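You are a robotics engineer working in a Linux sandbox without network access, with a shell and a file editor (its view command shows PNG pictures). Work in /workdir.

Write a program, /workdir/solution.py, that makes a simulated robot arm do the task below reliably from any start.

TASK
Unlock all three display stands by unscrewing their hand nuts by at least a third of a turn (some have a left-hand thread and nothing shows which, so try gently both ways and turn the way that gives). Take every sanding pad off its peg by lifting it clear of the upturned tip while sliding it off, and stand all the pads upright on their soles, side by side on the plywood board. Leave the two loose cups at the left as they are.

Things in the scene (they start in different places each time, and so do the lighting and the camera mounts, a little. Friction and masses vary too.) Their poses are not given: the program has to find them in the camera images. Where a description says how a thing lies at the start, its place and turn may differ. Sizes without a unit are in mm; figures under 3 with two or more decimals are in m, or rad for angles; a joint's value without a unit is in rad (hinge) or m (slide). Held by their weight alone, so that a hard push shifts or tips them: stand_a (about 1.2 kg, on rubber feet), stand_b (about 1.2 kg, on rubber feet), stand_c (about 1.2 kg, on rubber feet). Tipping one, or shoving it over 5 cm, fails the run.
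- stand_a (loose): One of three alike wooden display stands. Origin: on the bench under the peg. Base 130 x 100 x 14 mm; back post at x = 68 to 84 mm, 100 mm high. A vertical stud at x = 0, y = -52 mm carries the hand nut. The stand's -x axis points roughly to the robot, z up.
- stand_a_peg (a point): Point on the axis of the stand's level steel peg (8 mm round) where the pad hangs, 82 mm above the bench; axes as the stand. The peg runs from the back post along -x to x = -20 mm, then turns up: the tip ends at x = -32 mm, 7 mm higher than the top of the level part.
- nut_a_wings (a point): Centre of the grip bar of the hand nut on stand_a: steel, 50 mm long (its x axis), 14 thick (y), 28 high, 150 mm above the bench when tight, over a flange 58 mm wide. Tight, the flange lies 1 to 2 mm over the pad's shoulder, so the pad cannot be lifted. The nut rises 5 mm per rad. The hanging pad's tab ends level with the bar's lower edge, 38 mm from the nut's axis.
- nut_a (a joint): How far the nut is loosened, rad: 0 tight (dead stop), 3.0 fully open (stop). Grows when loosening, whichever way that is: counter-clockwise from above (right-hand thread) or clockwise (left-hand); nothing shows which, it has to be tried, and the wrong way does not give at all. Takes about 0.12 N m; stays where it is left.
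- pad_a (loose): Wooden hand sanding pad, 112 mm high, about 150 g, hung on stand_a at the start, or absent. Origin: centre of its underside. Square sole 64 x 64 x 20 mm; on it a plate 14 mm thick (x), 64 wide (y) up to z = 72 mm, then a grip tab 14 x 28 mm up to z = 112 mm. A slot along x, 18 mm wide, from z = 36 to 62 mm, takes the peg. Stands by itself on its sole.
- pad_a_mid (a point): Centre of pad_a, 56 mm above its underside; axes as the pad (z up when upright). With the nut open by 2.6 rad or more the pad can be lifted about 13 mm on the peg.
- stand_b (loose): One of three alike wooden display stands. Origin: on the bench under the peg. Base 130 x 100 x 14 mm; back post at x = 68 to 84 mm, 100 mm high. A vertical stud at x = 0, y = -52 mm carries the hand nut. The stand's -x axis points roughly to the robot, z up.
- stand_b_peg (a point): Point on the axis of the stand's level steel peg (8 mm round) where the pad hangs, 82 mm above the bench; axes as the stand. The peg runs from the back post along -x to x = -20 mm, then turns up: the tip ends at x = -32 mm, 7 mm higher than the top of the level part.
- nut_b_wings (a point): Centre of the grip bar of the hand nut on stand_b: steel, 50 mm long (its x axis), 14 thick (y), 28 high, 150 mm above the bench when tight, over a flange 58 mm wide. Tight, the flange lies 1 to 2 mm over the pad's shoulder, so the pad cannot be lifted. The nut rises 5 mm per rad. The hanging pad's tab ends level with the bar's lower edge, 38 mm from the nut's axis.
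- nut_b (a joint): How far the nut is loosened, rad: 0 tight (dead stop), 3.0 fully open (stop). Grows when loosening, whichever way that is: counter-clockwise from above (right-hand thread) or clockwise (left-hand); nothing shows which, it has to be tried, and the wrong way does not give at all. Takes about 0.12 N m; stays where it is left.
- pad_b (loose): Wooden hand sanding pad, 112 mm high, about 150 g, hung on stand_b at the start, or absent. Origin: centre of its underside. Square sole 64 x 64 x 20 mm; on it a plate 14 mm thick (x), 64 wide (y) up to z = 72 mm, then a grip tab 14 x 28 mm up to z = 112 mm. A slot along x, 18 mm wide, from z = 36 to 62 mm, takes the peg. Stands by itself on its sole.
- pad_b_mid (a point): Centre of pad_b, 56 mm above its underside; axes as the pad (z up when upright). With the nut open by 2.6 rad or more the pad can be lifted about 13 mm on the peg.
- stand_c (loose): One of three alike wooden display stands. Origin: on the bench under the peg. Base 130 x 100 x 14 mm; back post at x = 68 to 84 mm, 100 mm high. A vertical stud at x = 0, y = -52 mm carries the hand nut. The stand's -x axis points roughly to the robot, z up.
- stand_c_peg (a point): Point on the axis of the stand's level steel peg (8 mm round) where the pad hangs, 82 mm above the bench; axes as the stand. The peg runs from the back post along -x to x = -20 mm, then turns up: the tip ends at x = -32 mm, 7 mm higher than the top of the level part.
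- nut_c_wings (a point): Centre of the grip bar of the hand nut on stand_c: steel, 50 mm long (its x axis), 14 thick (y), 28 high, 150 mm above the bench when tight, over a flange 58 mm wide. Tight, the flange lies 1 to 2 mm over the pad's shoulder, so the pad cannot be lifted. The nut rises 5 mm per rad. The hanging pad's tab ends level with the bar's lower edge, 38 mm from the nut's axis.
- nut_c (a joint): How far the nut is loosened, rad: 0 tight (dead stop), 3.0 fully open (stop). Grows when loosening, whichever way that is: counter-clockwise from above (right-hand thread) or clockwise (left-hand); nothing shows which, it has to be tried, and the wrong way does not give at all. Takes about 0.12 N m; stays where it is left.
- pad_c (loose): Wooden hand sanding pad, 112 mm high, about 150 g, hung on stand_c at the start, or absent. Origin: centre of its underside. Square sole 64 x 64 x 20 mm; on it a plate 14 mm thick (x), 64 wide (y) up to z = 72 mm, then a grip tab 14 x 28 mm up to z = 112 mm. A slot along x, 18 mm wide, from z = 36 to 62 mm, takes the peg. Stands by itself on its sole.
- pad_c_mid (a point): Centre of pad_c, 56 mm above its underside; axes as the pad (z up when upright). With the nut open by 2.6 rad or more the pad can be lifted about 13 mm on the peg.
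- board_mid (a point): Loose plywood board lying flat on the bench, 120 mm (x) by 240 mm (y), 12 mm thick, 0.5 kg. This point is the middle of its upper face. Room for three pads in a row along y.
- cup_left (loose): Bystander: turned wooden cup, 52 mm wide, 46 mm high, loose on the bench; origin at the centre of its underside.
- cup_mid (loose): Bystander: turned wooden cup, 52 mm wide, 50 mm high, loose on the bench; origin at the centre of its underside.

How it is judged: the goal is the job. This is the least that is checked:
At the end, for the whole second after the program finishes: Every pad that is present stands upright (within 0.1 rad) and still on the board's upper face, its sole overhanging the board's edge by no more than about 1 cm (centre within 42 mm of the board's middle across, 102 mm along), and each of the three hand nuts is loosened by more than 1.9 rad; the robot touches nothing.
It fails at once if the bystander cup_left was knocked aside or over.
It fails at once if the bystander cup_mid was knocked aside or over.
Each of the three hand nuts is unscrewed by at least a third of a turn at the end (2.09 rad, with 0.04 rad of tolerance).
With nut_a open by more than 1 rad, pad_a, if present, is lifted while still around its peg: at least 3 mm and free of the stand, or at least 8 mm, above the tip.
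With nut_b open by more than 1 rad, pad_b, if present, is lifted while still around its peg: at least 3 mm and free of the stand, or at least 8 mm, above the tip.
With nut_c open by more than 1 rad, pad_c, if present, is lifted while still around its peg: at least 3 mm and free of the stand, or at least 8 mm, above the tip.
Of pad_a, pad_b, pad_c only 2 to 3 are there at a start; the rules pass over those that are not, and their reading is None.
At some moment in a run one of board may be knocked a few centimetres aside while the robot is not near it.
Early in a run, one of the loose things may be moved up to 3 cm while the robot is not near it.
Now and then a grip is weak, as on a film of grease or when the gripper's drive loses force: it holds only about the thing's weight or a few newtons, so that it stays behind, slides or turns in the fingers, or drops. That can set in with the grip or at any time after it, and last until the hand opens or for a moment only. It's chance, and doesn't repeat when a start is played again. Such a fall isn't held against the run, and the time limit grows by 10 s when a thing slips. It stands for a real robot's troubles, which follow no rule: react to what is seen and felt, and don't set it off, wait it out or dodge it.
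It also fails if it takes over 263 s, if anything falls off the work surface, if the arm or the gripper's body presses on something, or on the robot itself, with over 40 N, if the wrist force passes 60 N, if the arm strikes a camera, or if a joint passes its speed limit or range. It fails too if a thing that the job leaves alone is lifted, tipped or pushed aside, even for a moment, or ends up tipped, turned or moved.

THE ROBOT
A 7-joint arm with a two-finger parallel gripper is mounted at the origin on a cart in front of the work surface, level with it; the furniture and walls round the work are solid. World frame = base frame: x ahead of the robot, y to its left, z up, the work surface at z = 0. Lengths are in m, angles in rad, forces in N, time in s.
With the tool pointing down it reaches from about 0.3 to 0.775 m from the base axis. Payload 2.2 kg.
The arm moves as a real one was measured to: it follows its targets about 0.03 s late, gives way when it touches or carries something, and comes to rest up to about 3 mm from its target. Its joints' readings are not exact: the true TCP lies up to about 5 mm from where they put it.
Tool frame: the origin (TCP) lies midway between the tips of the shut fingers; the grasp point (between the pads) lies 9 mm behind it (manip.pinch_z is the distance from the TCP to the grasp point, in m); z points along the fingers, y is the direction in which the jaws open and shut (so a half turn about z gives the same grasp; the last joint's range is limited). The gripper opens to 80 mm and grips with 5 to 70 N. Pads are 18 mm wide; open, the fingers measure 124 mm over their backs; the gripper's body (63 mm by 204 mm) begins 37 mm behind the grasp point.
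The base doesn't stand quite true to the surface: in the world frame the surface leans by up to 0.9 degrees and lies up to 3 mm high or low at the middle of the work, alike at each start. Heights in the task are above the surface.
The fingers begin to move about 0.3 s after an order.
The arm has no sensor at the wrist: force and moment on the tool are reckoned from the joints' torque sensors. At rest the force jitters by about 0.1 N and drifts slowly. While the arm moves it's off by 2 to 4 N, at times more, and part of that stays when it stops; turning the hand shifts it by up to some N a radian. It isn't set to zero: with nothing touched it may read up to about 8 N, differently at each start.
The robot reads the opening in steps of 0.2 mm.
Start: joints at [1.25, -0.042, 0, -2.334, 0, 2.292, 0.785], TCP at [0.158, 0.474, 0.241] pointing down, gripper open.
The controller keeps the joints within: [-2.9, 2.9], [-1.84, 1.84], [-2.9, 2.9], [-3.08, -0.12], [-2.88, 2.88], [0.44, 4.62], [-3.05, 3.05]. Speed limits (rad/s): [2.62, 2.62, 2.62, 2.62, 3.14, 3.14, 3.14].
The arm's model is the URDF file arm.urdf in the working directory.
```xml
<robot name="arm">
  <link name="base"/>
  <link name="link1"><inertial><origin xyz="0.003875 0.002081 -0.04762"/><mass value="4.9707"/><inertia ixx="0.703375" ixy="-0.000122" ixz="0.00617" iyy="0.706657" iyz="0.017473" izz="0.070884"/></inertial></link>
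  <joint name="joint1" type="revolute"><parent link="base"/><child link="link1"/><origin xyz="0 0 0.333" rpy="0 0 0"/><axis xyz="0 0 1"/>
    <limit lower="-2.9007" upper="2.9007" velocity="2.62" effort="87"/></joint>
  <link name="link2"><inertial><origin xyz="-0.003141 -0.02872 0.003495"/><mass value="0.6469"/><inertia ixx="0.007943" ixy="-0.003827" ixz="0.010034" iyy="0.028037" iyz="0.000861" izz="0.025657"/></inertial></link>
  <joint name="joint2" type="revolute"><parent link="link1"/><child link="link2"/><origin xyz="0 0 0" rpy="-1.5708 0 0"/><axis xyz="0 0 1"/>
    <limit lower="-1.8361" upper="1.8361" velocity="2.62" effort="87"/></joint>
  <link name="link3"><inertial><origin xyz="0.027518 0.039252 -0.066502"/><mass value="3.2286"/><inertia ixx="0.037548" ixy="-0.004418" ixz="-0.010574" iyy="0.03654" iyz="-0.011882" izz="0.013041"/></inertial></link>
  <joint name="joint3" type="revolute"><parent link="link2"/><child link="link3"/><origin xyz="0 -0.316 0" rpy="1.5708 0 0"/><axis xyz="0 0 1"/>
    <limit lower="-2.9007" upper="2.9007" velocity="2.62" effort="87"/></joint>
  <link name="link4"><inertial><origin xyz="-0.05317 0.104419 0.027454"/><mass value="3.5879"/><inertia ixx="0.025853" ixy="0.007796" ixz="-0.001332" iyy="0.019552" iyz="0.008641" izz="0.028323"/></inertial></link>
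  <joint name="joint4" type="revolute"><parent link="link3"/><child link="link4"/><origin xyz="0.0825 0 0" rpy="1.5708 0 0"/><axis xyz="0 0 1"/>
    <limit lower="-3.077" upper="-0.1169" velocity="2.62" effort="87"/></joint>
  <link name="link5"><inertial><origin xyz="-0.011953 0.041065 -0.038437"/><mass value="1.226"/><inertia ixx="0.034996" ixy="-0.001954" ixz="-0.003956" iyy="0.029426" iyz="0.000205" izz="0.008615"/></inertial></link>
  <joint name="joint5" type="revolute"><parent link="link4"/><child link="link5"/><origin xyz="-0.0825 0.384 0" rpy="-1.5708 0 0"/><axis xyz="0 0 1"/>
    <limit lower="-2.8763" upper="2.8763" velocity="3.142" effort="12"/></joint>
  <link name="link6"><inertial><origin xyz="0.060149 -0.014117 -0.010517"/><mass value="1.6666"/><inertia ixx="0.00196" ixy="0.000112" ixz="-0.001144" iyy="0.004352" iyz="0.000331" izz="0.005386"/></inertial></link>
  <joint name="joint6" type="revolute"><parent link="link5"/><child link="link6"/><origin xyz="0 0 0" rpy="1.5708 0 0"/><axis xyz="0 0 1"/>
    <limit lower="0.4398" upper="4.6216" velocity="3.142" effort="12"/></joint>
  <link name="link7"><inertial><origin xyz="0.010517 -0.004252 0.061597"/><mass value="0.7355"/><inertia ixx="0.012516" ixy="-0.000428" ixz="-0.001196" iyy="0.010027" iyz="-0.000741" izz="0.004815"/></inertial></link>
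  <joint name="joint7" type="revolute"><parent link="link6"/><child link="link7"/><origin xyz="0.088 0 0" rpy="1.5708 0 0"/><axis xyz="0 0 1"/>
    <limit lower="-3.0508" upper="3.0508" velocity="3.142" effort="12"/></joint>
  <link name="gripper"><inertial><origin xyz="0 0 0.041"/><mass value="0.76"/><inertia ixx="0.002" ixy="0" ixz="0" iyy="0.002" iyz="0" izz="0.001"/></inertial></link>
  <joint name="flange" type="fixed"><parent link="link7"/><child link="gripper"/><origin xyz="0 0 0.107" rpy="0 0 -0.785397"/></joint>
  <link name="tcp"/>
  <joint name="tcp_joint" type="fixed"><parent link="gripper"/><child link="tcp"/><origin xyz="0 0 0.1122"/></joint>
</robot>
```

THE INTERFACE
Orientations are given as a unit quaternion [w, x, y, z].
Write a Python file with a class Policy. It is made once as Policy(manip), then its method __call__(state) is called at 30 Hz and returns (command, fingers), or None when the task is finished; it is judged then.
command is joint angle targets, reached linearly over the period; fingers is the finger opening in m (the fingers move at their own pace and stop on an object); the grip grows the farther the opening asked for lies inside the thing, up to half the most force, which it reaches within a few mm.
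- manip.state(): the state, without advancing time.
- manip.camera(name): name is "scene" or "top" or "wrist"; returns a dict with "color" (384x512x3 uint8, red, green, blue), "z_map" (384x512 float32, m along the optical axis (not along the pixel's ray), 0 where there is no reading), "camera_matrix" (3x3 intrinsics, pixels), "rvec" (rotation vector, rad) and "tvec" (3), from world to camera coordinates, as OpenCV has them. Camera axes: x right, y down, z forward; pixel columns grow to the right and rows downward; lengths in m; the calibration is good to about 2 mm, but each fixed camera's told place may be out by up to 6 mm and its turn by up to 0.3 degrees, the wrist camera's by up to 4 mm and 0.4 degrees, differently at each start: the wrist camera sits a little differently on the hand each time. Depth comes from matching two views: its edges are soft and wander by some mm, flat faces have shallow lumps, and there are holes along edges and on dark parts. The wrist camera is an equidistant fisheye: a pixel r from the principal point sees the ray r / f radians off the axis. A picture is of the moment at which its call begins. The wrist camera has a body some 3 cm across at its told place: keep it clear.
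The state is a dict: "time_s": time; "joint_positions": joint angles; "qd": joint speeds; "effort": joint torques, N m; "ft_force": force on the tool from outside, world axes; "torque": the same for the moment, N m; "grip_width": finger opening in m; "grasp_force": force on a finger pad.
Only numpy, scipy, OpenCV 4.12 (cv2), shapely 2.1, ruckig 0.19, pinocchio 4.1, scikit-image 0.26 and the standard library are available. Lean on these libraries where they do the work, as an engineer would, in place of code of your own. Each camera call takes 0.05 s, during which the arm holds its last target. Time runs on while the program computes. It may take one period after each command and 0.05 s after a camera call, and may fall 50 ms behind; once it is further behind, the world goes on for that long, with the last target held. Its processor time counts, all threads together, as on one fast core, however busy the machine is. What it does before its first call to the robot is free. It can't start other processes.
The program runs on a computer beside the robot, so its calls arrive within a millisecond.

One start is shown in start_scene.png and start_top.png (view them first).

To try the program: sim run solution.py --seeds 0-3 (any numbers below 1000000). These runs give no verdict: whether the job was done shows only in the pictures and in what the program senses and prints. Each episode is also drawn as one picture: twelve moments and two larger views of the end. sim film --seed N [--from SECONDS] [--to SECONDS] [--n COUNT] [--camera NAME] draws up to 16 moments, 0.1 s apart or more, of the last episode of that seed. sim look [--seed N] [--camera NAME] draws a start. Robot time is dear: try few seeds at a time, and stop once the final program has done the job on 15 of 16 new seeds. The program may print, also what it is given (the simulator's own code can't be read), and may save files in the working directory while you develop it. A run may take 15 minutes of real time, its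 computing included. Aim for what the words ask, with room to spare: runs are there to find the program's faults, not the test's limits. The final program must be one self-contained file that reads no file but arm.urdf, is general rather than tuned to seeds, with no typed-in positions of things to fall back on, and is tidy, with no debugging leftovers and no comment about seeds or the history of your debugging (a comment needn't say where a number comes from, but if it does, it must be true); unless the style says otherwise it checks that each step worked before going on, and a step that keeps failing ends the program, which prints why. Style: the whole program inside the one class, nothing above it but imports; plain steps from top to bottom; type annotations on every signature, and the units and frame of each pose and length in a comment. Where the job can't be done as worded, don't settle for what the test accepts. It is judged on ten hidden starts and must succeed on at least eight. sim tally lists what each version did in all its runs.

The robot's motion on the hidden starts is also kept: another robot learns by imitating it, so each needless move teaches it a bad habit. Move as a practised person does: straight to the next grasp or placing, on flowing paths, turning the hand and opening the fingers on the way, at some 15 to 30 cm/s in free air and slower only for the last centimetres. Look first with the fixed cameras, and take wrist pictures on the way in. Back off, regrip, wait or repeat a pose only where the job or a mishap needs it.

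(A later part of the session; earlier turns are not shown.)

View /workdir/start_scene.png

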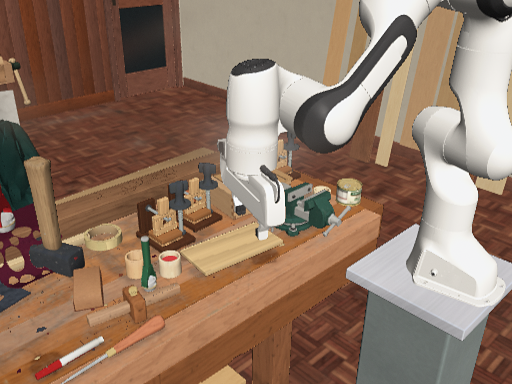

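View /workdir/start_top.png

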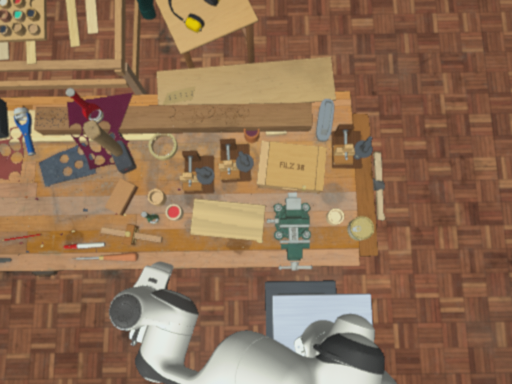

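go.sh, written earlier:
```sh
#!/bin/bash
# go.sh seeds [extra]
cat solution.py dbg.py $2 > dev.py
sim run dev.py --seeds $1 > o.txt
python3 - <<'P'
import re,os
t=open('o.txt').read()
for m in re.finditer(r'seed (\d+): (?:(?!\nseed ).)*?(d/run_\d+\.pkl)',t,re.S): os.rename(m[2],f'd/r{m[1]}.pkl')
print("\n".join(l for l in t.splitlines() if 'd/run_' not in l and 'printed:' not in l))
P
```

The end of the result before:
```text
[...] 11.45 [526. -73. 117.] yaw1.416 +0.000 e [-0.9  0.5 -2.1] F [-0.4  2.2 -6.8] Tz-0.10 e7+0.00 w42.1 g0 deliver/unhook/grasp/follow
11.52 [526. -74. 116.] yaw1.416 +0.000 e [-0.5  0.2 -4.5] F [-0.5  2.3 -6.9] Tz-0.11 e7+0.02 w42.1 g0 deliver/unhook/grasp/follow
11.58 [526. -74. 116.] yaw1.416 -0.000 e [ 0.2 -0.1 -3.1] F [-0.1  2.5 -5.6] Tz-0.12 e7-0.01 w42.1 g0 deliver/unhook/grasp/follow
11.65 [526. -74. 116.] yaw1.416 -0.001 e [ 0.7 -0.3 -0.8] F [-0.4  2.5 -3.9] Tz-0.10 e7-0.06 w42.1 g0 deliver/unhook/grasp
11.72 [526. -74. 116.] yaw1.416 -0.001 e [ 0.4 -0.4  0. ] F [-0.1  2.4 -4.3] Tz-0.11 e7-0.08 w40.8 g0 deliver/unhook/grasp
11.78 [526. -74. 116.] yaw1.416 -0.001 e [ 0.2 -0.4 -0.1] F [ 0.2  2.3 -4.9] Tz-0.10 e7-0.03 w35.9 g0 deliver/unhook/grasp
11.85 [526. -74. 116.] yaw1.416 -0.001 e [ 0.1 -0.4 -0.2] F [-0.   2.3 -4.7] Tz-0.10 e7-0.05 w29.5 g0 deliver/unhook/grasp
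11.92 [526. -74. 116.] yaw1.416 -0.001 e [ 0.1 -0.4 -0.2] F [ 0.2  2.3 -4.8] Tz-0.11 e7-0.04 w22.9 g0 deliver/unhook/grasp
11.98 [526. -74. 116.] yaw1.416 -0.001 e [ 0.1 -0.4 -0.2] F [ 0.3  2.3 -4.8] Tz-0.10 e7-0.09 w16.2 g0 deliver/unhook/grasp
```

```bash
cd /workdir; python3 lg.py 0 12 17 2; cat > v.py <<'E'
from u import *
import sys
log,pics,txt=pickle.load(open(f'd/r{sys.argv[1]}.pkl','rb'))
a,b=float(sys.argv[2]),float(sys.argv[3])
ims=[]
for n,st,c in pics:
    if n=='wrist' and a<=st['time_s']<=b:
        im=np.vstack([c['color'][...,::-1],hcol(cloud(c,1)[...,2])]);cv2.putText(im,f"{st['time_s']:.2f}",(5,20),0,.7,(255,255,255),2);ims.append(im)
ims=ims[:8]
while len(ims)%4: ims.append(ims[0]*0)
cv2.imwrite('a.png',np.vstack([np.hstack(ims[k:k+4]) for k in range(0,len(ims),4)]))
E
python3 v.py 0 1 20
```

View /workdir/a.png

```text
12.05 [526. -74. 116.] yaw1.416 -0.001 e [ 0.1 -0.4 -0.2] F [ 0.1  2.3 -5.1] Tz-0.10 e7-0.02 w13.8 g34 deliver/unhook/grasp
12.12 [526. -74. 116.] yaw1.416 -0.001 e [ 0.1 -0.4 -0.2] F [ 0.3  2.3 -5. ] Tz-0.09 e7-0.02 w13.8 g34 deliver/unhook/grasp
12.23 [526. -74. 116.] yaw1.416 -0.001 e [ 0.1 -0.3 -0.5] F [ 0.3  2.4 -5. ] Tz-0.10 e7-0.04 w13.8 g34 deliver/unhook/shift/follow
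12.30 [526. -74. 118.] yaw1.416 -0.001 e [ 0.1 -0.4 -2.4] F [ 0.2  2.3 -6.2] Tz-0.10 e7-0.07 w13.8 g34 deliver/unhook/shift/follow
12.37 [526. -74. 122.] yaw1.416 -0.001 e [ 0.2 -0.4 -5.1] F [ 0.1  2.4 -6.8] Tz-0.11 e7-0.12 w13.8 g34 deliver/unhook/shift/follow
12.43 [526. -74. 125.] yaw1.416 -0.001 e [ 0.3 -0.5 -5.6] F [ 0.2  2.5 -7.5] Tz-0.11 e7-0.20 w13.8 g34 deliver/unhook/shift/follow
12.50 [526. -74. 128.] yaw1.416 -0.002 e [ 0.4 -0.7 -2.8] F [ 1.7  2.4 -5.4] Tz-0.11 e7-0.29 w13.8 g34 deliver/unhook/shift/follow
12.57 [526. -74. 128.] yaw1.416 -0.002 e [ 0.2 -0.7  0.4] F [ 1.1  2.7 -4.8] Tz-0.12 e7-0.28 w13.8 g34 deliver/unhook/shift/follow
12.68 [526. -74. 128.] yaw1.416 -0.002 e [-0.4 -0.6 -0.2] F [ 0.9  2.6 -6.2] Tz-0.12 e7-0.27 w13.8 g34 deliver/unhook/shift/follow
12.75 [525. -73. 128.] yaw1.416 -0.001 e [ 0.1 -0.7 -1.2] F [ 1.1  3.  -6.1] Tz-0.14 e7-0.24 w13.8 g34 deliver/unhook/shift/follow
12.82 [522. -73. 128.] yaw1.416 -0.001 e [ 2.6 -1.1 -1.6] F [ 2.3  3.  -5.9] Tz-0.14 e7-0.21 w13.8 g34 deliver/unhook/shift/follow
12.88 [516. -72. 128.] yaw1.416 -0.001 e [ 4.8 -1.4 -2.3] F [ 2.3  2.5 -5.6] Tz-0.11 e7-0.14 w13.8 g34 deliver/unhook/shift/follow
12.95 [510. -71. 128.] yaw1.416 +0.000 e [ 4.6 -1.3 -2.5] F [ 1.4  1.1 -5.8] Tz-0.05 e7+0.06 w13.8 g34 deliver/unhook/shift/follow
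13.02 [504. -70. 128.] yaw1.416 +0.000 e [ 3.4 -0.9 -2.2] F [ 1.3  1.4 -5.9] Tz-0.06 e7+0.03 w13.8 g34 deliver/unhook/shift/follow
13.08 [498. -69. 128.] yaw1.416 -0.000 e [ 2.7 -0.7 -1.5] F [ 1.2  2.4 -4.3] Tz-0.12 e7+0.03 w13.8 g34 deliver/unhook/shift/follow
13.15 [493. -68. 128.] yaw1.416 -0.000 e [ 2.7 -0.7 -1.2] F [ 1.   2.2 -5.4] Tz-0.10 e7+0.01 w13.8 g34 deliver/unhook/shift/follow
13.22 [487. -67. 128.] yaw1.416 -0.000 e [ 3.  -0.8 -1.4] F [ 0.6  1.8 -5.6] Tz-0.08 e7+0.04 w13.8 g34 deliver/unhook/shift/follow
13.28 [481. -67. 128.] yaw1.416 -0.000 e [ 3.2 -0.8 -1.9] F [-0.2  0.3 -6.2] Tz-0.01 e7+0.09 w13.8 g34 deliver/unhook/leave_stand/move/follow
13.35 [475. -66. 129.] yaw1.416 -0.000 e [ 3.2 -0.5 -2.5] F [-1.2  1.3 -5.5] Tz-0.04 e7+0.07 w13.8 g34 deliver/unhook/leave_stand/move/follow
13.42 [468. -65. 130.] yaw1.416 +0.000 e [ 3.6 -0.1 -3.2] F [-1.9  2.7 -5.8] Tz-0.11 e7+0.04 w13.8 g34 deliver/unhook/leave_stand/move/follow
13.48 [461. -65. 132.] yaw1.416 -0.000 e [ 4.4  0.2 -3.4] F [-1.7  2.9 -6. ] Tz-0.10 e7-0.03 w13.8 g34 deliver/unhook/leave_stand/move/follow
13.55 [454. -64. 135.] yaw1.416 -0.001 e [ 4.7 -0.  -3. ] F [-0.7  3.2 -6. ] Tz-0.13 e7-0.23 w13.8 g34 deliver/unhook/leave_stand/move/follow
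13.62 [447. -64. 137.] yaw1.416 -0.003 e [ 4.9 -0.2 -1.7] F [ 4.9  0.8 -8.2] Tz+0.02 e7-0.35 w14.0 g35 deliver/carry/move/follow
13.68 [443. -64. 139.] yaw1.416 -0.003 e [ 6.2 -0.4 -0. ] F [ 7.   0.3 -7.3] Tz+0.05 e7-0.33 w14.0 g36 deliver/carry/move/follow
13.75 [442. -64. 143.] yaw1.416 -0.002 e [ 3.6 -0.7 -1.7] F [ 1.6  1.5 -6. ] Tz-0.06 e7-0.24 w13.8 g35 deliver/carry/move/follow
13.82 [442. -64. 151.] yaw1.416 -0.002 e [-1.4 -0.7 -7.4] F [-1.5  2.  -8.5] Tz-0.12 e7-0.25 w13.8 g35 deliver/carry/move/follow
13.88 [442. -64. 162.] yaw1.416 -0.002 e [ -0.5  -1.1 -11.1] F [-0.6  4.  -7.6] Tz-0.18 e7-0.33 w13.8 g35 deliver/carry/move/follow
13.95 [442. -64. 177.] yaw1.416 -0.002 e [  1.6  -1.6 -11.7] F [-1.9  2.6 -7.1] Tz-0.10 e7-0.20 w13.8 g35 deliver/carry/move/follow
14.02 [442. -64. 192.] yaw1.416 -0.002 e [ 1.9 -1.8 -9.7] F [ 0.6  2.6 -7.3] Tz-0.12 e7-0.29 w13.8 g35 deliver/carry/move/follow
14.08 [442. -64. 208.] yaw1.416 -0.002 e [ 1.2 -1.5 -6.5] F [-0.4  2.5 -4.9] Tz-0.11 e7-0.23 w13.8 g35 deliver/carry/move/follow
14.15 [441. -63. 221.] yaw1.417 -0.003 e [ 0.5 -1.8 -3.5] F [-0.4  2.7 -4.6] Tz-0.11 e7-0.27 w13.8 g35 deliver/carry/move/follow
14.22 [441. -59. 230.] yaw1.420 -0.004 e [ 0.3 -3.8 -1.3] F [-0.8  0.9 -3.9] Tz-0.09 e7-0.18 w13.8 g35 deliver/carry/move/follow
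14.28 [440. -52. 236.] yaw1.427 -0.004 e [ 0.6 -6.7 -0.3] F [-0.8  0.  -4.1] Tz-0.10 e7+0.02 w13.8 g35 deliver/carry/move/follow
14.35 [439. -40. 238.] yaw1.437 -0.002 e [ 1.4 -8.7 -0.1] F [ 0.1  0.1 -5.2] Tz-0.09 e7+0.19 w13.8 g35 deliver/carry/move/follow
14.42 [437. -25. 238.] yaw1.451 -0.002 e [ 2.4 -9.5 -0.7] F [ 0.4 -0.4 -4.9] Tz-0.05 e7+0.20 w13.8 g35 deliver/carry/move/follow
14.48 [434.  -7. 238.] yaw1.467 -0.001 e [ 2.6 -8.8 -1.9] F [-0.1  0.5 -5.5] Tz-0.06 e7+0.17 w13.8 g35 deliver/carry/move/follow
14.55 [432.  11. 238.] yaw1.484 -0.000 e [ 2.2 -7.2 -2.4] F [-1.9  1.4 -6.5] Tz-0.04 e7+0.15 w13.8 g35 deliver/carry/move/follow
14.62 [430.  30. 238.] yaw1.501 -0.000 e [ 1.7 -6.2 -2.1] F [-0.7  1.6 -6.5] Tz-0.04 e7+0.11 w13.8 g35 deliver/carry/move/follow
14.68 [427.  48. 238.] yaw1.518 -0.001 e [ 1.3 -6.4 -1.4] F [-1.3  3.1 -7. ] Tz-0.13 e7+0.02 w13.8 g35 deliver/carry/move/follow
14.75 [425.  67. 238.] yaw1.535 -0.001 e [ 1.1 -7.2 -1.4] F [-0.8  1.4 -6.7] Tz-0.07 e7+0.08 w13.8 g35 deliver/carry/move/follow
14.82 [422.  85. 238.] yaw1.552 -0.001 e [ 0.4 -7.7 -1.4] F [-1.   1.  -5.8] Tz-0.06 e7+0.13 w13.8 g35 deliver/carry/move/follow
14.88 [420. 104. 238.] yaw1.569 -0.001 e [-0.3 -7.7 -1.1] F [-0.3  0.8 -5.9] Tz-0.05 e7+0.09 w13.8 g35 deliver/carry/move/follow
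14.95 [418. 122. 238.] yaw1.586 -0.001 e [-0.6 -7.5 -0.9] F [-1.7  2.3 -5.9] Tz-0.11 e7+0.07 w13.8 g35 deliver/carry/move/follow
15.02 [415. 141. 238.] yaw1.603 -0.001 e [-0.5 -7.3 -0.9] F [-1.5  2.1 -5.7] Tz-0.10 e7+0.04 w13.8 g35 deliver/carry/move/follow
15.08 [413. 159. 238.] yaw1.620 -0.001 e [-0.3 -7.4 -1.2] F [-2.3  1.7 -5.1] Tz-0.08 e7+0.11 w13.8 g35 deliver/carry/move/follow
15.15 [410. 177. 238.] yaw1.637 -0.001 e [-0.2 -7.4 -1.4] F [-3.4  1.  -5.9] Tz-0.06 e7+0.16 w13.8 g35 deliver/carry/move/follow
15.22 [408. 194. 238.] yaw1.653 -0.000 e [-0.5 -6.2 -1.1] F [-2.1  1.5 -5.1] Tz-0.06 e7+0.13 w13.8 g35 deliver/carry/move/follow
15.28 [406. 208. 236.] yaw1.665 +0.001 e [-1.1 -3.7  0.4] F [-1.7  2.3 -5.1] Tz-0.04 e7+0.11 w13.8 g35 deliver/carry/move/follow
15.35 [405. 218. 230.] yaw1.674 +0.001 e [-2.  -1.2  3.3] F [-2.4  3.1 -5. ] Tz-0.07 e7+0.08 w13.8 g35 deliver/carry/move/follow
15.42 [404. 224. 221.] yaw1.680 +0.001 e [-2.6  0.2  6.2] F [-3.7  3.  -4.2] Tz-0.08 e7+0.07 w13.8 g35 deliver/carry/move/follow
15.48 [404. 226. 207.] yaw1.682 +0.000 e [-2.2  0.9  8.1] F [-4.2  2.9 -3.5] Tz-0.10 e7+0.08 w13.8 g35 deliver/carry/move/follow
15.55 [404. 227. 192.] yaw1.682 +0.000 e [-1.4  0.2  7.9] F [-2.6  1.  -5.5] Tz-0.05 e7+0.09 w13.8 g35 deliver/carry/move/follow
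15.62 [404. 227. 176.] yaw1.682 -0.000 e [-1.2 -1.3  5.8] F [ 0.   1.4 -4.9] Tz-0.08 e7+0.01 w13.8 g35 deliver/carry/move/follow
15.68 [404. 227. 161.] yaw1.682 -0.000 e [-1.2 -1.9  3.2] F [-0.4  2.6 -6.7] Tz-0.14 e7-0.01 w13.8 g35 deliver/carry/move/follow
15.75 [404. 227. 150.] yaw1.682 +0.000 e [-1.3 -1.4  0.5] F [-1.3  2.2 -7.1] Tz-0.12 e7+0.03 w13.8 g35 deliver/carry/move/follow
15.82 [404. 227. 142.] yaw1.682 +0.000 e [-1.1 -0.7 -1.7] F [-2.7  2.6 -8. ] Tz-0.13 e7-0.00 w13.8 g35 deliver/carry/move/follow
15.93 [404. 227. 139.] yaw1.682 -0.000 e [-0.4 -0.4 -3.3] F [-3.1  3.4 -6.2] Tz-0.18 e7-0.01 w13.8 g35 deliver/set_down/move/follow
16.00 [404. 227. 137.] yaw1.682 -0.001 e [ 0.1 -0.4 -0.6] F [-3.1  3.3 -5. ] Tz-0.16 e7+0.02 w13.8 g35 deliver/set_down/move/follow
16.07 [403. 227. 133.] yaw1.683 -0.001 e [ 0.2 -0.8  2.2] F [-3.   3.2 -4.9] Tz-0.18 e7-0.00 w13.8 g35 deliver/set_down/move/follow
16.13 [403. 228. 128.] yaw1.683 -0.001 e [-0.  -1.3  4.2] F [-3.6  3.1 -4.3] Tz-0.17 e7+0.05 w13.8 g35 deliver/set_down/move/follow
16.20 [402. 228. 123.] yaw1.683 -0.000 e [-0.5 -1.4  3.5] F [-2.6  2.1 -5.2] Tz-0.12 e7+0.04 w13.8 g35 deliver/set_down/move/follow
16.27 [401. 229. 118.] yaw1.684 -0.000 e [-0.7 -1.2  1.6] F [-3.   2.3 -4.7] Tz-0.14 e7+0.03 w13.8 g35 deliver/set_down/move/follow
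16.33 [401. 229. 113.] yaw1.684 -0.000 e [-0.6 -1.   0.5] F [-4.2  2.3 -4.7] Tz-0.14 e7+0.06 w13.8 g35 deliver/set_down/move/follow
16.40 [400. 230. 108.] yaw1.684 -0.000 e [-0.3 -1.   0.6] F [-3.9  1.7 -5.6] Tz-0.10 e7+0.08 w13.8 g35 deliver/set_down/move/follow
16.47 [399. 230. 104.] yaw1.684 -0.000 e [-0.3 -0.9 -0. ] F [-2.4  2.  -5.9] Tz-0.11 e7+0.02 w13.8 g35 deliver/set_down/move/follow
16.53 [399. 230. 104.] yaw1.685 -0.000 e [-0.   0.  -0.7] F [-1.5  2.7 -4. ] Tz-0.08 e7+0.02 w13.8 g35 deliver/release
16.60 [399. 230. 104.] yaw1.685 -0.000 e [-0.   0.3 -0.6] F [-1.7  2.5 -4.3] Tz-0.11 e7-0.00 w13.8 g35 deliver/release
16.67 [399. 230. 104.] yaw1.685 -0.000 e [ 0.   0.1 -0.6] F [-1.9  3.1 -3.7] Tz-0.14 e7+0.01 w13.8 g35 deliver/release
16.73 [399. 230. 104.] yaw1.685 -0.000 e [ 0.   0.1 -0.7] F [-2.   3.2 -3.6] Tz-0.13 e7-0.01 w13.8 g35 deliver/release
16.80 [399. 230. 104.] yaw1.685 -0.000 e [ 0.1  0.1 -0.6] F [-1.9  3.1 -3.7] Tz-0.14 e7-0.01 w13.8 g35 deliver/release
16.87 [399. 230. 104.] yaw1.685 -0.000 e [ 0.1  0.1 -0.7] F [-1.8  2.7 -4.5] Tz-0.12 e7-0.01 w17.2 g0 deliver/release
16.93 [399. 230. 104.] yaw1.685 -0.001 e [ 0.1  0.  -0.7] F [-1.7  2.4 -4.4] Tz-0.12 e7+0.01 w23.1 g0 deliver/release
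17.00 [399. 230. 104.] yaw1.685 -0.001 e [ 0.1  0.  -0.9] F [-1.8  2.3 -4.4] Tz-0.11 e7-0.03 w29.5 g0 deliver/rise/shift/follow
```

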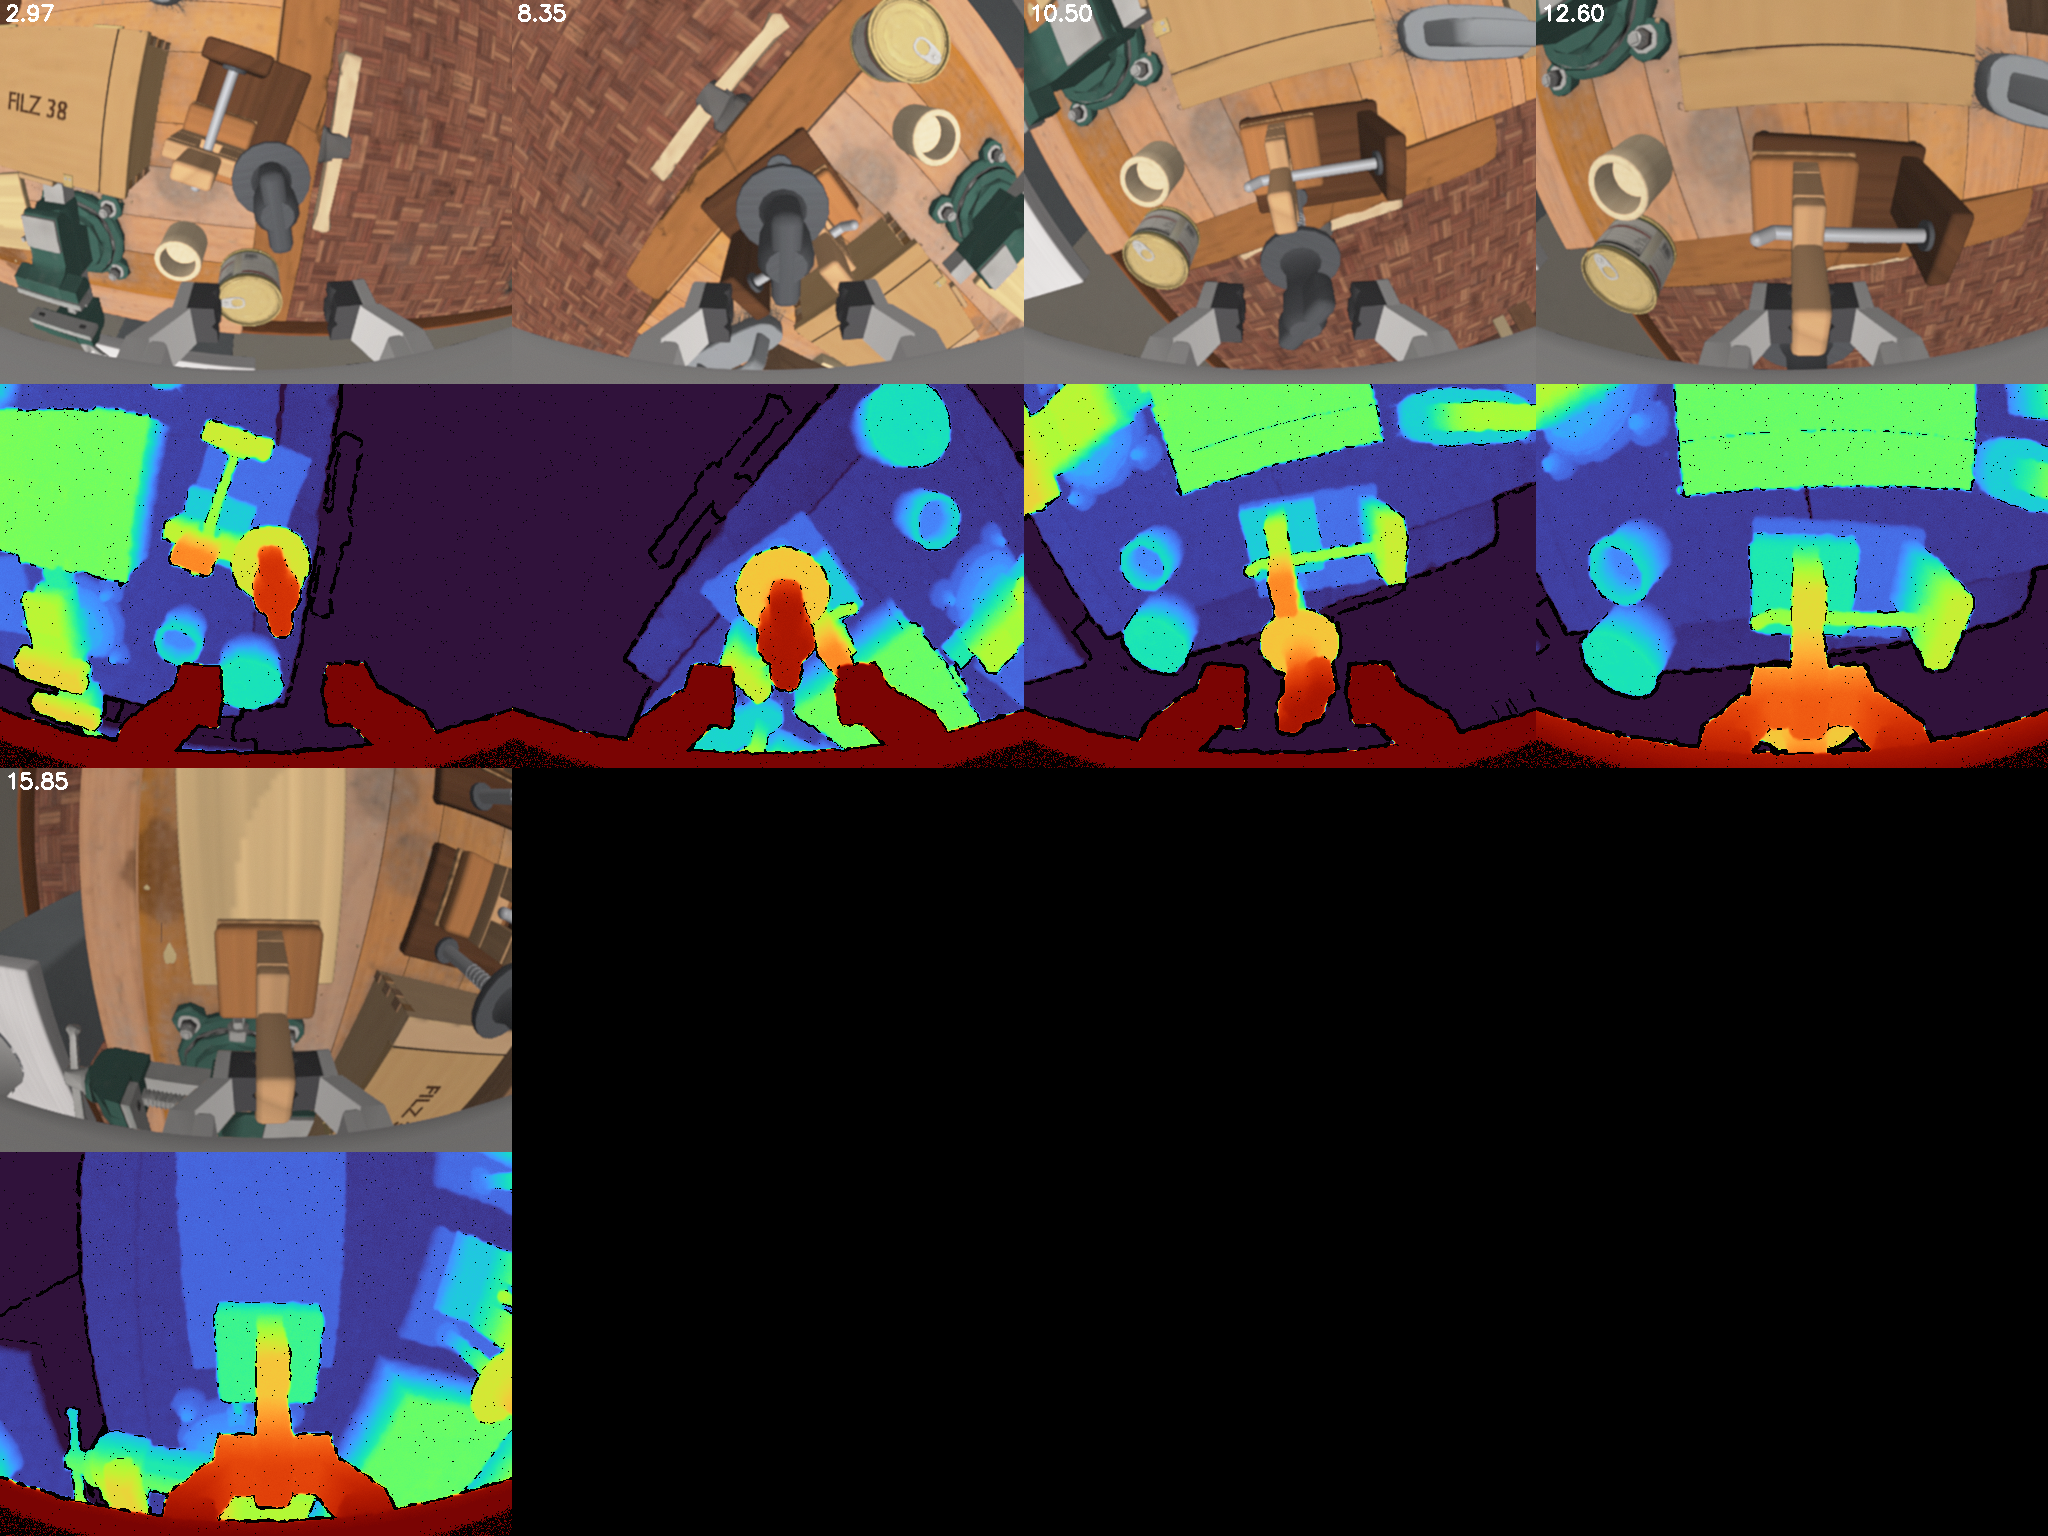

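```bash
cd /workdir; python3 - <<'E'
from u import *
log,pics,txt=pickle.load(open('d/r0.pkl','rb'))
for n,st,c in pics:
    if n=='wrist' and 2<st['time_s']<13:
        W=cloud(c,1).reshape(-1,3);m=(np.hypot(W[:,0]-.397,W[:,1]+.045)<.04)&(W[:,2]>.04)&(W[:,2]<.08);print(W[m].mean(0),np.percentile(W[m,2],[50,90,99]))
from ed import *
fn('_unscrew','''
    def _unscrew(self, stand: SimpleNamespace) -> Generator:
        """Opens a nut, taking a new grip if the wrist runs out of range or the bar slips."""
        aim, enough = (2.8, 2.5) if stand.has_pad else (2.5, 2.25)  # rad
        tight = None  # m, world z of the tight nut's top
        way = 0  # +1 loosens counter-clockwise from above, -1 clockwise
        for _ in range(self.TRIES):
            try:
                yield from self._move(self._bar_grasp(stand, self.LOOK_Z), blend=0.008)
                self._see_nut(stand, self._cloud("wrist"))
                tight = tight or stand.nut[2]
                self._check_opening(stand, stand.nut[2] - tight)
                yield from self._grasp(self._bar_grasp(stand, stand.nut[2] - 0.020, keep_side=True))

                # A tight nut is tried first in the way that leaves the wrist more range.
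                start, roomy = self.goal.copy(), 1 if self.joints[6] > 0 else -1
                for way in (way,) if stand.opened > 0.3 else (roomy, -roomy):
                    if (yield from self._turn(start, way, aim - stand.opened)):
                        stand.opened += abs(self.goal[3] - start[3])
                        break
                stand.bar = self.goal[3]
                stand.nut[:2] = (start[:2] + self.goal[:2]) / 2
                yield from self._release()
                stand.nut[2] = np.median(self._bar_face(stand, self._cloud("wrist"))[:, 2])
                self._check_opening(stand, stand.nut[2] - tight)
            except self.Mishap as reason:
                print(f"Trying again at {self.state['time_s']:.1f} s: {reason}.")
                yield from self._release()
            yield from self._rise(self.LOOK_Z, blend=0.032)
            if stand.opened >= enough:
                return
        raise RuntimeError("a nut does not come loose")

    def _check_opening(self, stand: SimpleNamespace, rise: float) -> None:
        """Goes by the nut's rise (m) as seen if the nut has plainly not followed the hand."""
        if abs(rise / self.NUT_LEAD - stand.opened) > 0.3:
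            stand.opened = max(rise / self.NUT_LEAD, 0.0)
''')
fn('_turn','''
    def _turn(self, start: np.ndarray, way: int, angle: float) -> Generator[Any, None, bool]:
        """Screws the gripped nut up by an angle from the hand coordinates start, gently at first.

        Stops at a hard resistance or if the bar prises the jaws apart; tells whether the nut gave.
        """
        wrist = self.joints[6] + self.goal[3] - start[3]  # rad, last joint at start
        angle = min(angle, self.WRIST_RANGE + way * wrist)
        screw = np.array([0, 0, self.NUT_LEAD, way, 0, 0])  # hand coordinates per rad
        trial = 0.14  # rad
        self._start_stroke(start + trial * screw, spin=0.3)
        gave = False
        while self.strokes:
            yield self._tick()
            # The hand goes along with the pull of the nut's axis.
            self.goal[:2] += 0.1 * (self._sag() - self.free_sag)[:2]
            resistance = -way * (self.state["torque"][2] - self.free_torque)  # N m
            if resistance > (0.8 if gave else 0.35) or self.state["grip_width"] > 0.017:
                yield from self._stop(3 if gave else 0)
            elif not gave and way * (self._setpoint()[3] - start[3]) > trial - 0.03:
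                gave = True
                self._start_stroke(self.goal + (angle - trial) * screw, spin=1.7)
        return gave
''')
rep('''        self.rest_torque = self.state["torque"][2]
        widths = []
        while len(widths) < 45:
            yield self._tick()
''','''        widths = []
        while len(widths) < 45:
            if not widths or self.state["grip_width"] > 0.03:
                self.free_torque, self.free_sag = self.state["torque"][2], self._sag()
            yield self._tick()
''')
rep('''        self.held = None  # pose of''','''        self.free_torque = 0.0  # N m about world z, as read just before the last grip
        self.free_sag = np.zeros(3)  # m, world axes, likewise
        self.held = None  # pose of''')
rep('''    def _reachable(''','''    def _sag(self) -> np.ndarray:
        """How far the TCP is from its setpoint (m, world axes)."""
        return self._tool().translation - self._setpoint()[:3]

    def _reachable(''')
rep('''target: pin.SE3, standoff: float) -> Generator:
        """Comes in along the fingers from standoff (m) before a tool pose, and grips."""
        yield from self._line_up(target * self._pose([0, 0, -standoff]))''','''target: pin.SE3) -> Generator:
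        """Comes in along the fingers to a tool pose and grips."""
        yield from self._line_up(target * self._pose([0, 0, -0.035]))''')
fn('_line_up','''
    def _line_up(self, before: pin.SE3) -> Generator:
        """Passes through a tool pose if the hand is not already coming in straight behind it."""
        miss = before.inverse() * self._pose_at(self.goal)  # tool frame
        if np.hypot(*miss.translation[:2]) > 0.014 or np.linalg.norm(pin.log3(miss.rotation)) > 0.3:
            yield from self._move(before, blend=0.012)
''')
fn('_see_nut','''
    def _see_nut(self, stand: SimpleNamespace, cloud: np.ndarray) -> None:
        """Updates the middle of the bar's top face, the bar's heading and the stand's place."""
        face = self._bar_face(stand, cloud)
        centre, stand.bar = self._outline(face)
        stand.pose = self._pose(np.r_[centre - stand.nut[:2], 0]) * stand.pose
        stand.nut = np.r_[centre, np.median(face[:, 2])]

    def _bar_face(self, stand: SimpleNamespace, cloud: np.ndarray) -> np.ndarray:
        """The points on the top face of a stand's nut."""
        high = cloud[np.abs(cloud[:, 2] - self.BAR_TOP - 0.007) < 0.02]
        bar = self._within(high, stand.nut, 0.055)
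        if len(bar) < 100:
            raise RuntimeError("a nut is not where it was seen")
        bar = self._within(high, np.median(bar, axis=0), 0.04)
        return bar[bar[:, 2] > np.percentile(bar[:, 2], 85) - 0.003]
''')
rep('''        above = stand.pose * self._pose([0, 0, self.HANG_Z + 0.08]) * grip
        yield from self._move(above, blend=0.012)''','''        above = stand.pose * self._pose([0, 0, self.HANG_Z]) * grip * self._pose([0, 0, -0.08])
        yield from self._move(above, blend=0.005)''')
rep("self._grasp(pad * grip, 0.035)","self._grasp(pad * grip)")
rep("lift = min(0.0125, self.NUT_LEAD * stand.opened - 0.001)","lift = min(0.0135, self.NUT_LEAD * stand.opened)")
rep("[-0.050 - x, 0, 0], 0.09, 0.012, push=9.0)","[-0.049 - x, 0, 0], 0.1, 0.012, push=10.0)")
rep("x, y, z = stand.pose.actInv(pad.translation)  # stand frame","x = stand.pose.actInv(pad.translation)[0]  # m, stand frame")
fn('_leave_stand','''
    def _leave_stand(self, stand: SimpleNamespace, obstacles: np.ndarray) -> Generator:
        """Draws the held pad's sole out from under the peg.

        If something stands close in front, the pad swerves or tips its sole up to climb over it.
        """
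        here = self._pose_at(self.goal) * self.held
        obstacles = self._within(obstacles, here.translation, 0.12)
        exits, scores = [], []
        # Stand frame: height and pitch of the sole, and its swerve.
        for (z, pitch), y in product(((0.050, 0), (0.063, 0), (0.077, 0.35)), np.linspace(-0.03, 0.03, 5)):
            exits.append(stand.pose * pin.SE3(pin.rpy.rpyToMatrix(0, pitch, 0), np.array([-0.081, y, z])))
            room = min(self._clearance(self.PAD_ROOM, pin.SE3.Interpolate(here, exits[-1], share), obstacles)
                       for share in (0.3, 0.6, 1.0))
            scores.append(min(room, 0.016) - 0.1 * (abs(y) + z))
        yield from self._move(exits[np.argmax(scores)] * self.held.inverse(), speed=0.15, blend=0.008)
''')
rep('''                over = pin.SE3(pose.rotation, np.maximum(pose.translation, [-1, -1, height]))
''','''                over = self._pose(np.r_[pose.translation[:2], max(pose.translation[2], height)], self._yaw(pose))
''')
rep('''        yield from self._move(target, speed=0.08, push=7.0)
        self.held = None
''','''        yield from self._move(self._pose([0, 0, -0.001]) * target, speed=0.08, blend=0.005, push=10.0)
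        self.held = None
        with suppress(self.Mishap):  # over the last millimetres, resistance is the board
            yield from self._follow(push=5.0)
''')
rep("from itertools","from contextlib import suppress\nfrom itertools")
rep('''        request.max_jerk''','''        request.min_acceleration = [-min(3.0 * speed / length, 6.0 / angle)]
        request.max_jerk''')
rep('''    def _survey(s):''','''    def _check_opening(s,t,r):
        s.say('opening',round(t.opened,2),'seen',round(r/.005,2),'nut',t.nut*1000);super()._check_opening(t,r)
    def _turn(s,start,way,angle):
        k=len(s.log);r=yield from super()._turn(start,way,angle)
        L=s.log[k:]+[(s.state,s._setpoint())];T=np.array([-way*(l[0]['torque'][2]-s.free_torque) for l in L]);A=np.array([way*(l[1][3]-start[3]) for l in L])
        d=(s.goal-start);e=(d[0]+1j*d[1])/(np.exp(1j*s.goal[3])-np.exp(1j*start[3]))*1000
        s.say('turn',way,r,'angle',round(A[-1],3),'trialT',T[A<.125].max().round(2),'maxT',T.max().round(2),'tool err',np.round(e,1) if r else '');return r
    def _survey(s):''','dbg.py')
E
./go.sh 0-2; for i in 0 1 2; do python3 lg.py $i; done
```

```text
[ 0.3989 -0.0492  0.0485] [0.0495 0.0527 0.0544]
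[ 0.4036 -0.0466  0.0473] [0.0483 0.0507 0.0518]
[ 0.4017 -0.049   0.0487] [0.0499 0.0528 0.0539]
[ 0.4033 -0.0497  0.048 ] [0.049  0.0521 0.0531]
seed 0: ran (44.4 s, 0.05 s of it while the program computed)
  peaks (forces smoothed over 0.04 s; joint_speed as a share of its limit): {'wrist_N': 11.39, 'joint_speed': 0.69}
    Trying again at 42.1 s: the hand met resistance.
    Giving up: lost.
seed 1: ran (18.97 s, 0.05 s of it while the program computed)
  peaks (forces smoothed over 0.04 s; joint_speed as a share of its limit): {'wrist_N': 13.13, 'joint_speed': 0.57}
    Giving up: a nut does not come loose.
seed 2: ran (68.14 s, 0.06 s of it while the program computed)
  peaks (forces smoothed over 0.04 s; joint_speed as a share of its limit): {'wrist_N': 14.1, 'joint_speed': 0.69}
    Done: three nuts open, 3 pads upright on the board.
seed 0 drawn, picture: /workdir/pics/film_23_0.png
seed 1 drawn, picture: /workdir/pics/film_23_1.png
seed 2 drawn, picture: /workdir/pics/film_23_2.png
3 run
  0.00 board top [396.  301.4  11.9] rpy[ 0.    -0.     0.107]
  0.00 shift [-3.554   1.5654 -2.0174]
  0.00 stand [527.1 -82.2   0. ] rpy[ 0.     0.    -0.249] [ 0.5143 -0.1326  0.164 ] 0.11 True
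  0.00 stand [571.  287.8   0. ] rpy[ 0.     0.    -0.061] [0.5678 0.2359 0.164 ] -0.56 True
  0.00 stand [566.3 424.2   0. ] rpy[ 0.    -0.     0.033] [0.568  0.3723 0.164 ] 1.22 True
  0.00 cpu 0.212 unscrew/move/follow
  3.00 nut [ 519.4692 -128.2582  162.5507] 0.281
  3.00 opening 0.0 seen 0.0 nut [ 519.4692 -128.2582  162.5507]
  4.65 turn 1 False angle 0.034 trialT 0.35 maxT 0.35 tool err 
  7.22 turn -1 True angle 2.717 trialT 0.18 maxT 0.18 tool err (1+0.4j)
  7.65 opening 2.72 seen 2.55 nut [ 518.7916 -129.1216  175.3071]
 10.20 stand [527.2 -77.8  -2.3] rpy[ 0.     0.    -0.163] pad [-1.9  2.  25.6] rpy[ 0. -0.  0.]
 11.72 board top [397.6 301.3  11.7] rpy[ 0.    -0.     0.111]
 12.30 held change [ 0.  -0.6 -2.8] rpy[ 0.012  0.    -0.   ] world [525.5 -77.7  34.2] rpy[ 0.008 -0.002 -0.162]
 15.52 board wrist [389.6 304.9  11.1] rpy[ 0.    -0.     0.121]
 15.52 held change [ 0.  -0.2  0. ] rpy[-0.002  0.    -0.   ] world [405.1 222.2  45.3] rpy[-0.001  0.005  0.11 ]
 16.67 on board [ -3.9 -78.9  -0.6] rpy[-0.002  0.015 -0.005] 507
 18.05 nut [557.8129 240.3295 164.0503] -0.491
 18.05 opening 0.0 seen 0.0 nut [557.8129 240.3295 164.0503]
 21.97 turn -1 True angle 2.8 trialT 0.14 maxT 0.29 tool err (1.4+0.6j)
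 22.40 opening 2.8 seen 2.63 nut [559.2855 240.4185 177.2196]
 23.92 stand [563.1 292.3  -0.8] rpy[ 0.     0.    -0.074] pad [ 0.9  0.9 25.2] rpy[ 0. -0.  0.]
 25.40 board top [389.6 304.9  11.1] rpy[ 0.    -0.     0.121]
 25.98 held change [-0.  -2.3 -0.1] rpy[-0.001  0.    -0.   ] world [564.  290.4  37.7] rpy[-0.002 -0.001 -0.075]
 28.23 board wrist [391.4 302.1  11.4] rpy[ 0.    -0.     0.121]
 28.23 held change [0.  0.  0.1] rpy[ 0.  0. -0.] world [388.8 303.3  44.8] rpy[0.    0.006 0.12 ]
 29.35 on board [-3.8  0.3 -0.9] rpy[ 0.     0.007 -0.03 ] 526
 30.80 nut [559.1349 377.6448 164.4247] 1.37
 30.80 opening 0.0 seen 0.0 nut [559.1349 377.6448 164.4247]
 34.72 turn 1 True angle 2.8 trialT 0.17 maxT 0.65 tool err (0.9-0j)
 35.15 opening 2.8 seen 2.64 nut [558.7689 376.8189 177.6059]
 37.10 stand [554.9 428.7  -0.4] rpy[ 0.    -0.     0.075] pad [ 5.1 -0.1 25. ] rpy[ 0. -0.  0.]
 38.58 board top [391.4 302.1  11.4] rpy[ 0.    -0.     0.121]
 39.17 held change [-0.  -1.7  0.1] rpy[ 0.  0. -0.] world [560.1 427.2  38.2] rpy[ 0.    -0.001  0.075]
 40.88 board wrist [580.2 338.   10.9] rpy[ 0.    -0.     0.012]
 40.88 held change [-0.  -0.2  0.1] rpy[-0.003  0.    -0.   ] world [384.2 381.3  44.4] rpy[-0.004  0.004  0.119]
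  0.00 board top [370.3 312.9  11.4] rpy[ 0.    0.   -0.04]
  0.00 shift [-3.4541 -2.5138 -0.8773]
  0.00 stand [519.2 -80.7   0. ] rpy[ 0.     0.    -0.318] [ 0.503  -0.1301  0.164 ] 1.16 True
  0.00 stand [555.6 301.9   0. ] rpy[ 0.     0.    -0.028] [0.5541 0.2499 0.164 ] -0.35 False
  0.00 stand [529.7 426.    0. ] rpy[ 0.    -0.     0.061] [0.5329 0.3741 0.164 ] 0.65 True
  0.00 cpu 0.171 unscrew/move/follow
  2.10 nut [559.3311 245.876  163.2756] -0.38
  2.10 opening 0.0 seen 0.0 nut [559.3311 245.876  163.2756]
  5.85 turn 1 True angle 2.5 trialT 0.34 maxT 0.79 tool err (5.5-0.7j)
  6.28 opening 2.5 seen 0.65 nut [555.7539 249.7817 166.5406]
  6.83 nut [539.9721 284.0574 165.5866] -1.208
  6.83 opening 0.65 seen 0.46 nut [539.9721 284.0574 165.5866]
  8.78 turn 1 False angle 0.064 trialT 0.38 maxT 0.38 tool err 
  9.22 opening 0.65 seen 0.47 nut [539.7915 284.1092 165.6445]
  9.80 nut [539.6407 286.8708 165.5128] -1.164
  9.80 opening 0.65 seen 0.45 nut [539.6407 286.8708 165.5128]
 11.45 turn 1 False angle 0.044 trialT 0.38 maxT 0.38 tool err 
 11.88 opening 0.65 seen 0.48 nut [539.5734 286.9046 165.6949]
 12.47 nut [539.2209 288.9299 165.5419] -1.152
 12.47 opening 0.65 seen 0.45 nut [539.2209 288.9299 165.5419]
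 14.12 turn 1 False angle 0.044 trialT 0.42 maxT 0.42 tool err 
 14.55 opening 0.65 seen 0.49 nut [539.1565 288.9463 165.7155]
 15.13 nut [539.1804 289.6245 165.5594] -1.139
 15.13 opening 0.65 seen 0.46 nut [539.1804 289.6245 165.5594]
 16.78 turn 1 False angle 0.044 trialT 0.42 maxT 0.42 tool err 
 17.22 opening 0.65 seen 0.49 nut [539.1353 289.6407 165.7406]
  0.00 board top [323.1 351.6  11.6] rpy[ 0.   -0.    0.02]
  0.00 shift [-5.26    0.6956  0.3718]
  0.00 stand [ 506.3 -110.2    0. ] rpy[ 0.    -0.     0.271] [ 0.5202 -0.1603  0.164 ] -0.31 True
  0.00 stand [547.9 287.2   0. ] rpy[ 0.     0.    -0.068] [0.5444 0.2353 0.164 ] 0.48 True
  0.00 stand [553.1 422.7   0. ] rpy[ 0.     0.    -0.057] [0.5502 0.3708 0.164 ] 1.35 True
  0.00 cpu 0.169 unscrew/move/follow
  3.11 nut [ 522.0919 -155.8631  161.4726] -0.166
  3.11 opening 0.0 seen 0.0 nut [ 522.0919 -155.8631  161.4726]
  7.03 turn 1 True angle 2.8 trialT 0.31 maxT 0.5 tool err (0.3-3.2j)
  7.46 opening 2.8 seen 0.03 nut [ 522.8673 -152.8174  161.6411]
  9.68 nut [ 526.9111 -150.7804  161.6993] -0.511
  9.68 opening 0.03 seen 0.05 nut [ 526.9111 -150.7804  161.6993]
 13.59 turn 1 True angle 2.766 trialT 0.21 maxT 0.27 tool err (1.8+0.2j)
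 14.03 opening 2.8 seen 0.53 nut [ 525.4264 -149.7935  164.1184]
 16.24 nut [ 517.6397 -159.9607  161.2519] -0.894
 16.24 opening 0.53 seen -0.04 nut [ 517.6397 -159.9607  161.2519]
 17.93 turn 1 False angle 0.044 trialT 0.37 maxT 0.37 tool err 
 19.86 turn -1 True angle 1.599 trialT 0.11 maxT 0.39 tool err (1+0.5j)
 20.29 opening 1.6 seen 1.55 nut [ 516.899  -160.2184  169.2039]
 22.54 nut [ 518.1955 -158.7498  169.2654] 0.668
 22.54 opening 1.6 seen 1.56 nut [ 518.1955 -158.7498  169.2654]
 25.49 turn -1 True angle 1.201 trialT 0.28 maxT 0.32 tool err (0.3-0.3j)
 25.93 opening 2.8 seen 2.77 nut [ 518.0599 -158.9055  175.3109]
 27.77 stand [ 539.7 -111.6   -2.7] rpy[ 0.    0.   -0.43] pad [-1.9 -0.5 25.1] rpy[ 0. -0.  0.]
 29.59 board top [321.6 351.1  10.7] rpy[ 0.   -0.    0.03]
 30.18 held change [-0.   1.   0.2] rpy[ 0.021  0.    -0.   ] world [ 537.7 -110.9   35.9] rpy[ 0.018 -0.001 -0.431]
 33.73 board wrist [314.2 349.2   8.7] rpy[ 0.    -0.     0.055]
 33.73 held change [ 0.  -0.2  0.1] rpy[-0.002  0.    -0.   ] world [322.7 271.2  44.6] rpy[-0.003  0.005  0.029]
 34.91 on board [ -1.3 -78.4   0.4] rpy[ 0.002 -0.005 -0.021] 422
 36.52 nut [539.5256 240.39   163.1063] 0.435
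 36.52 opening 0.0 seen 0.0 nut [539.5256 240.39   163.1063]
 38.14 turn 1 False angle 0.024 trialT 0.36 maxT 0.36 tool err 
 40.38 turn -1 True angle 2.209 trialT 0.07 maxT 0.34 tool err (0.5-0.1j)
 40.81 opening 2.21 seen 2.19 nut [539.1513 240.1263 174.0595]
 43.06 nut [538.56   241.5406 174.0985] 1.367
 43.06 opening 2.21 seen 2.2 nut [538.56   241.5406 174.0985]
 45.64 turn -1 True angle 0.591 trialT 0.22 maxT 0.22 tool err (0.7+0.1j)
 46.08 opening 2.8 seen 2.79 nut [538.7561 241.4604 177.0759]
 47.16 stand [541.8 293.4  -0.9] rpy[ 0.     0.    -0.059] pad [ 3.1 -0.9 24.6] rpy[ 0. -0.  0.]
 48.64 board top [350.4 329.   10.2] rpy[ 0.    -0.     0.001]
 49.23 held change [-0.  -0.9 -0. ] rpy[ 0.003  0.    -0.   ] world [545.1 290.7  37.3] rpy[ 0.002 -0.002 -0.059]
 51.61 board wrist [342.9 330.4   9.4] rpy[ 0.    -0.     0.011]
 51.61 held change [-0.  -0.1 -0.1] rpy[-0.001  0.    -0.   ] world [349.9 327.6  44.2] rpy[-0.002  0.005  0.   ]
 52.73 on board [-2.3  0.4 -0. ] rpy[ 0.003  0.001 -0.027] 420
 54.24 nut [541.394  375.45   163.5627] 1.227
 54.24 opening 0.0 seen 0.0 nut [541.394  375.45   163.5627]
 58.16 turn 1 True angle 2.8 trialT 0.17 maxT 0.17 tool err (0.3-0.1j)
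 58.59 opening 2.8 seen 2.79 nut [541.1612 375.257  177.4936]
 60.51 stand [544.8 427.1  -0.5] rpy[ 0.    0.   -0.07] pad [ 6.  -0.2 24.4] rpy[ 0. -0.  0.]
 61.99 board top [342.9 330.4   9.4] rpy[ 0.    -0.     0.011]
 62.58 held change [ 0.  -1.3  0.1] rpy[ 0.004  0.    -0.   ] world [550.5 425.1  37.4] rpy[ 0.004 -0.001 -0.071]
 64.76 board wrist [341.4 328.9   9.6] rpy[ 0.    -0.     0.001]
 64.76 held change [0.  0.  0.1] rpy[-0.001  0.    -0.   ] world [339.5 407.6  45.4] rpy[-0.002  0.004  0.01 ]
 65.84 on board [-1.7 79.1  0.1] rpy[ 0.002 -0.004 -0.017] 416
 66.79 on board [ -1.3 -76.6   0.3] rpy[ 0.002 -0.005 -0.006] 418
 66.79 on board [-1.3  1.3  0.2] rpy[ 0.003  0.001 -0.017] 371
 66.79 on board [-2.4 78.6 -0.2] rpy[ 0.002 -0.004 -0.026] 348
```

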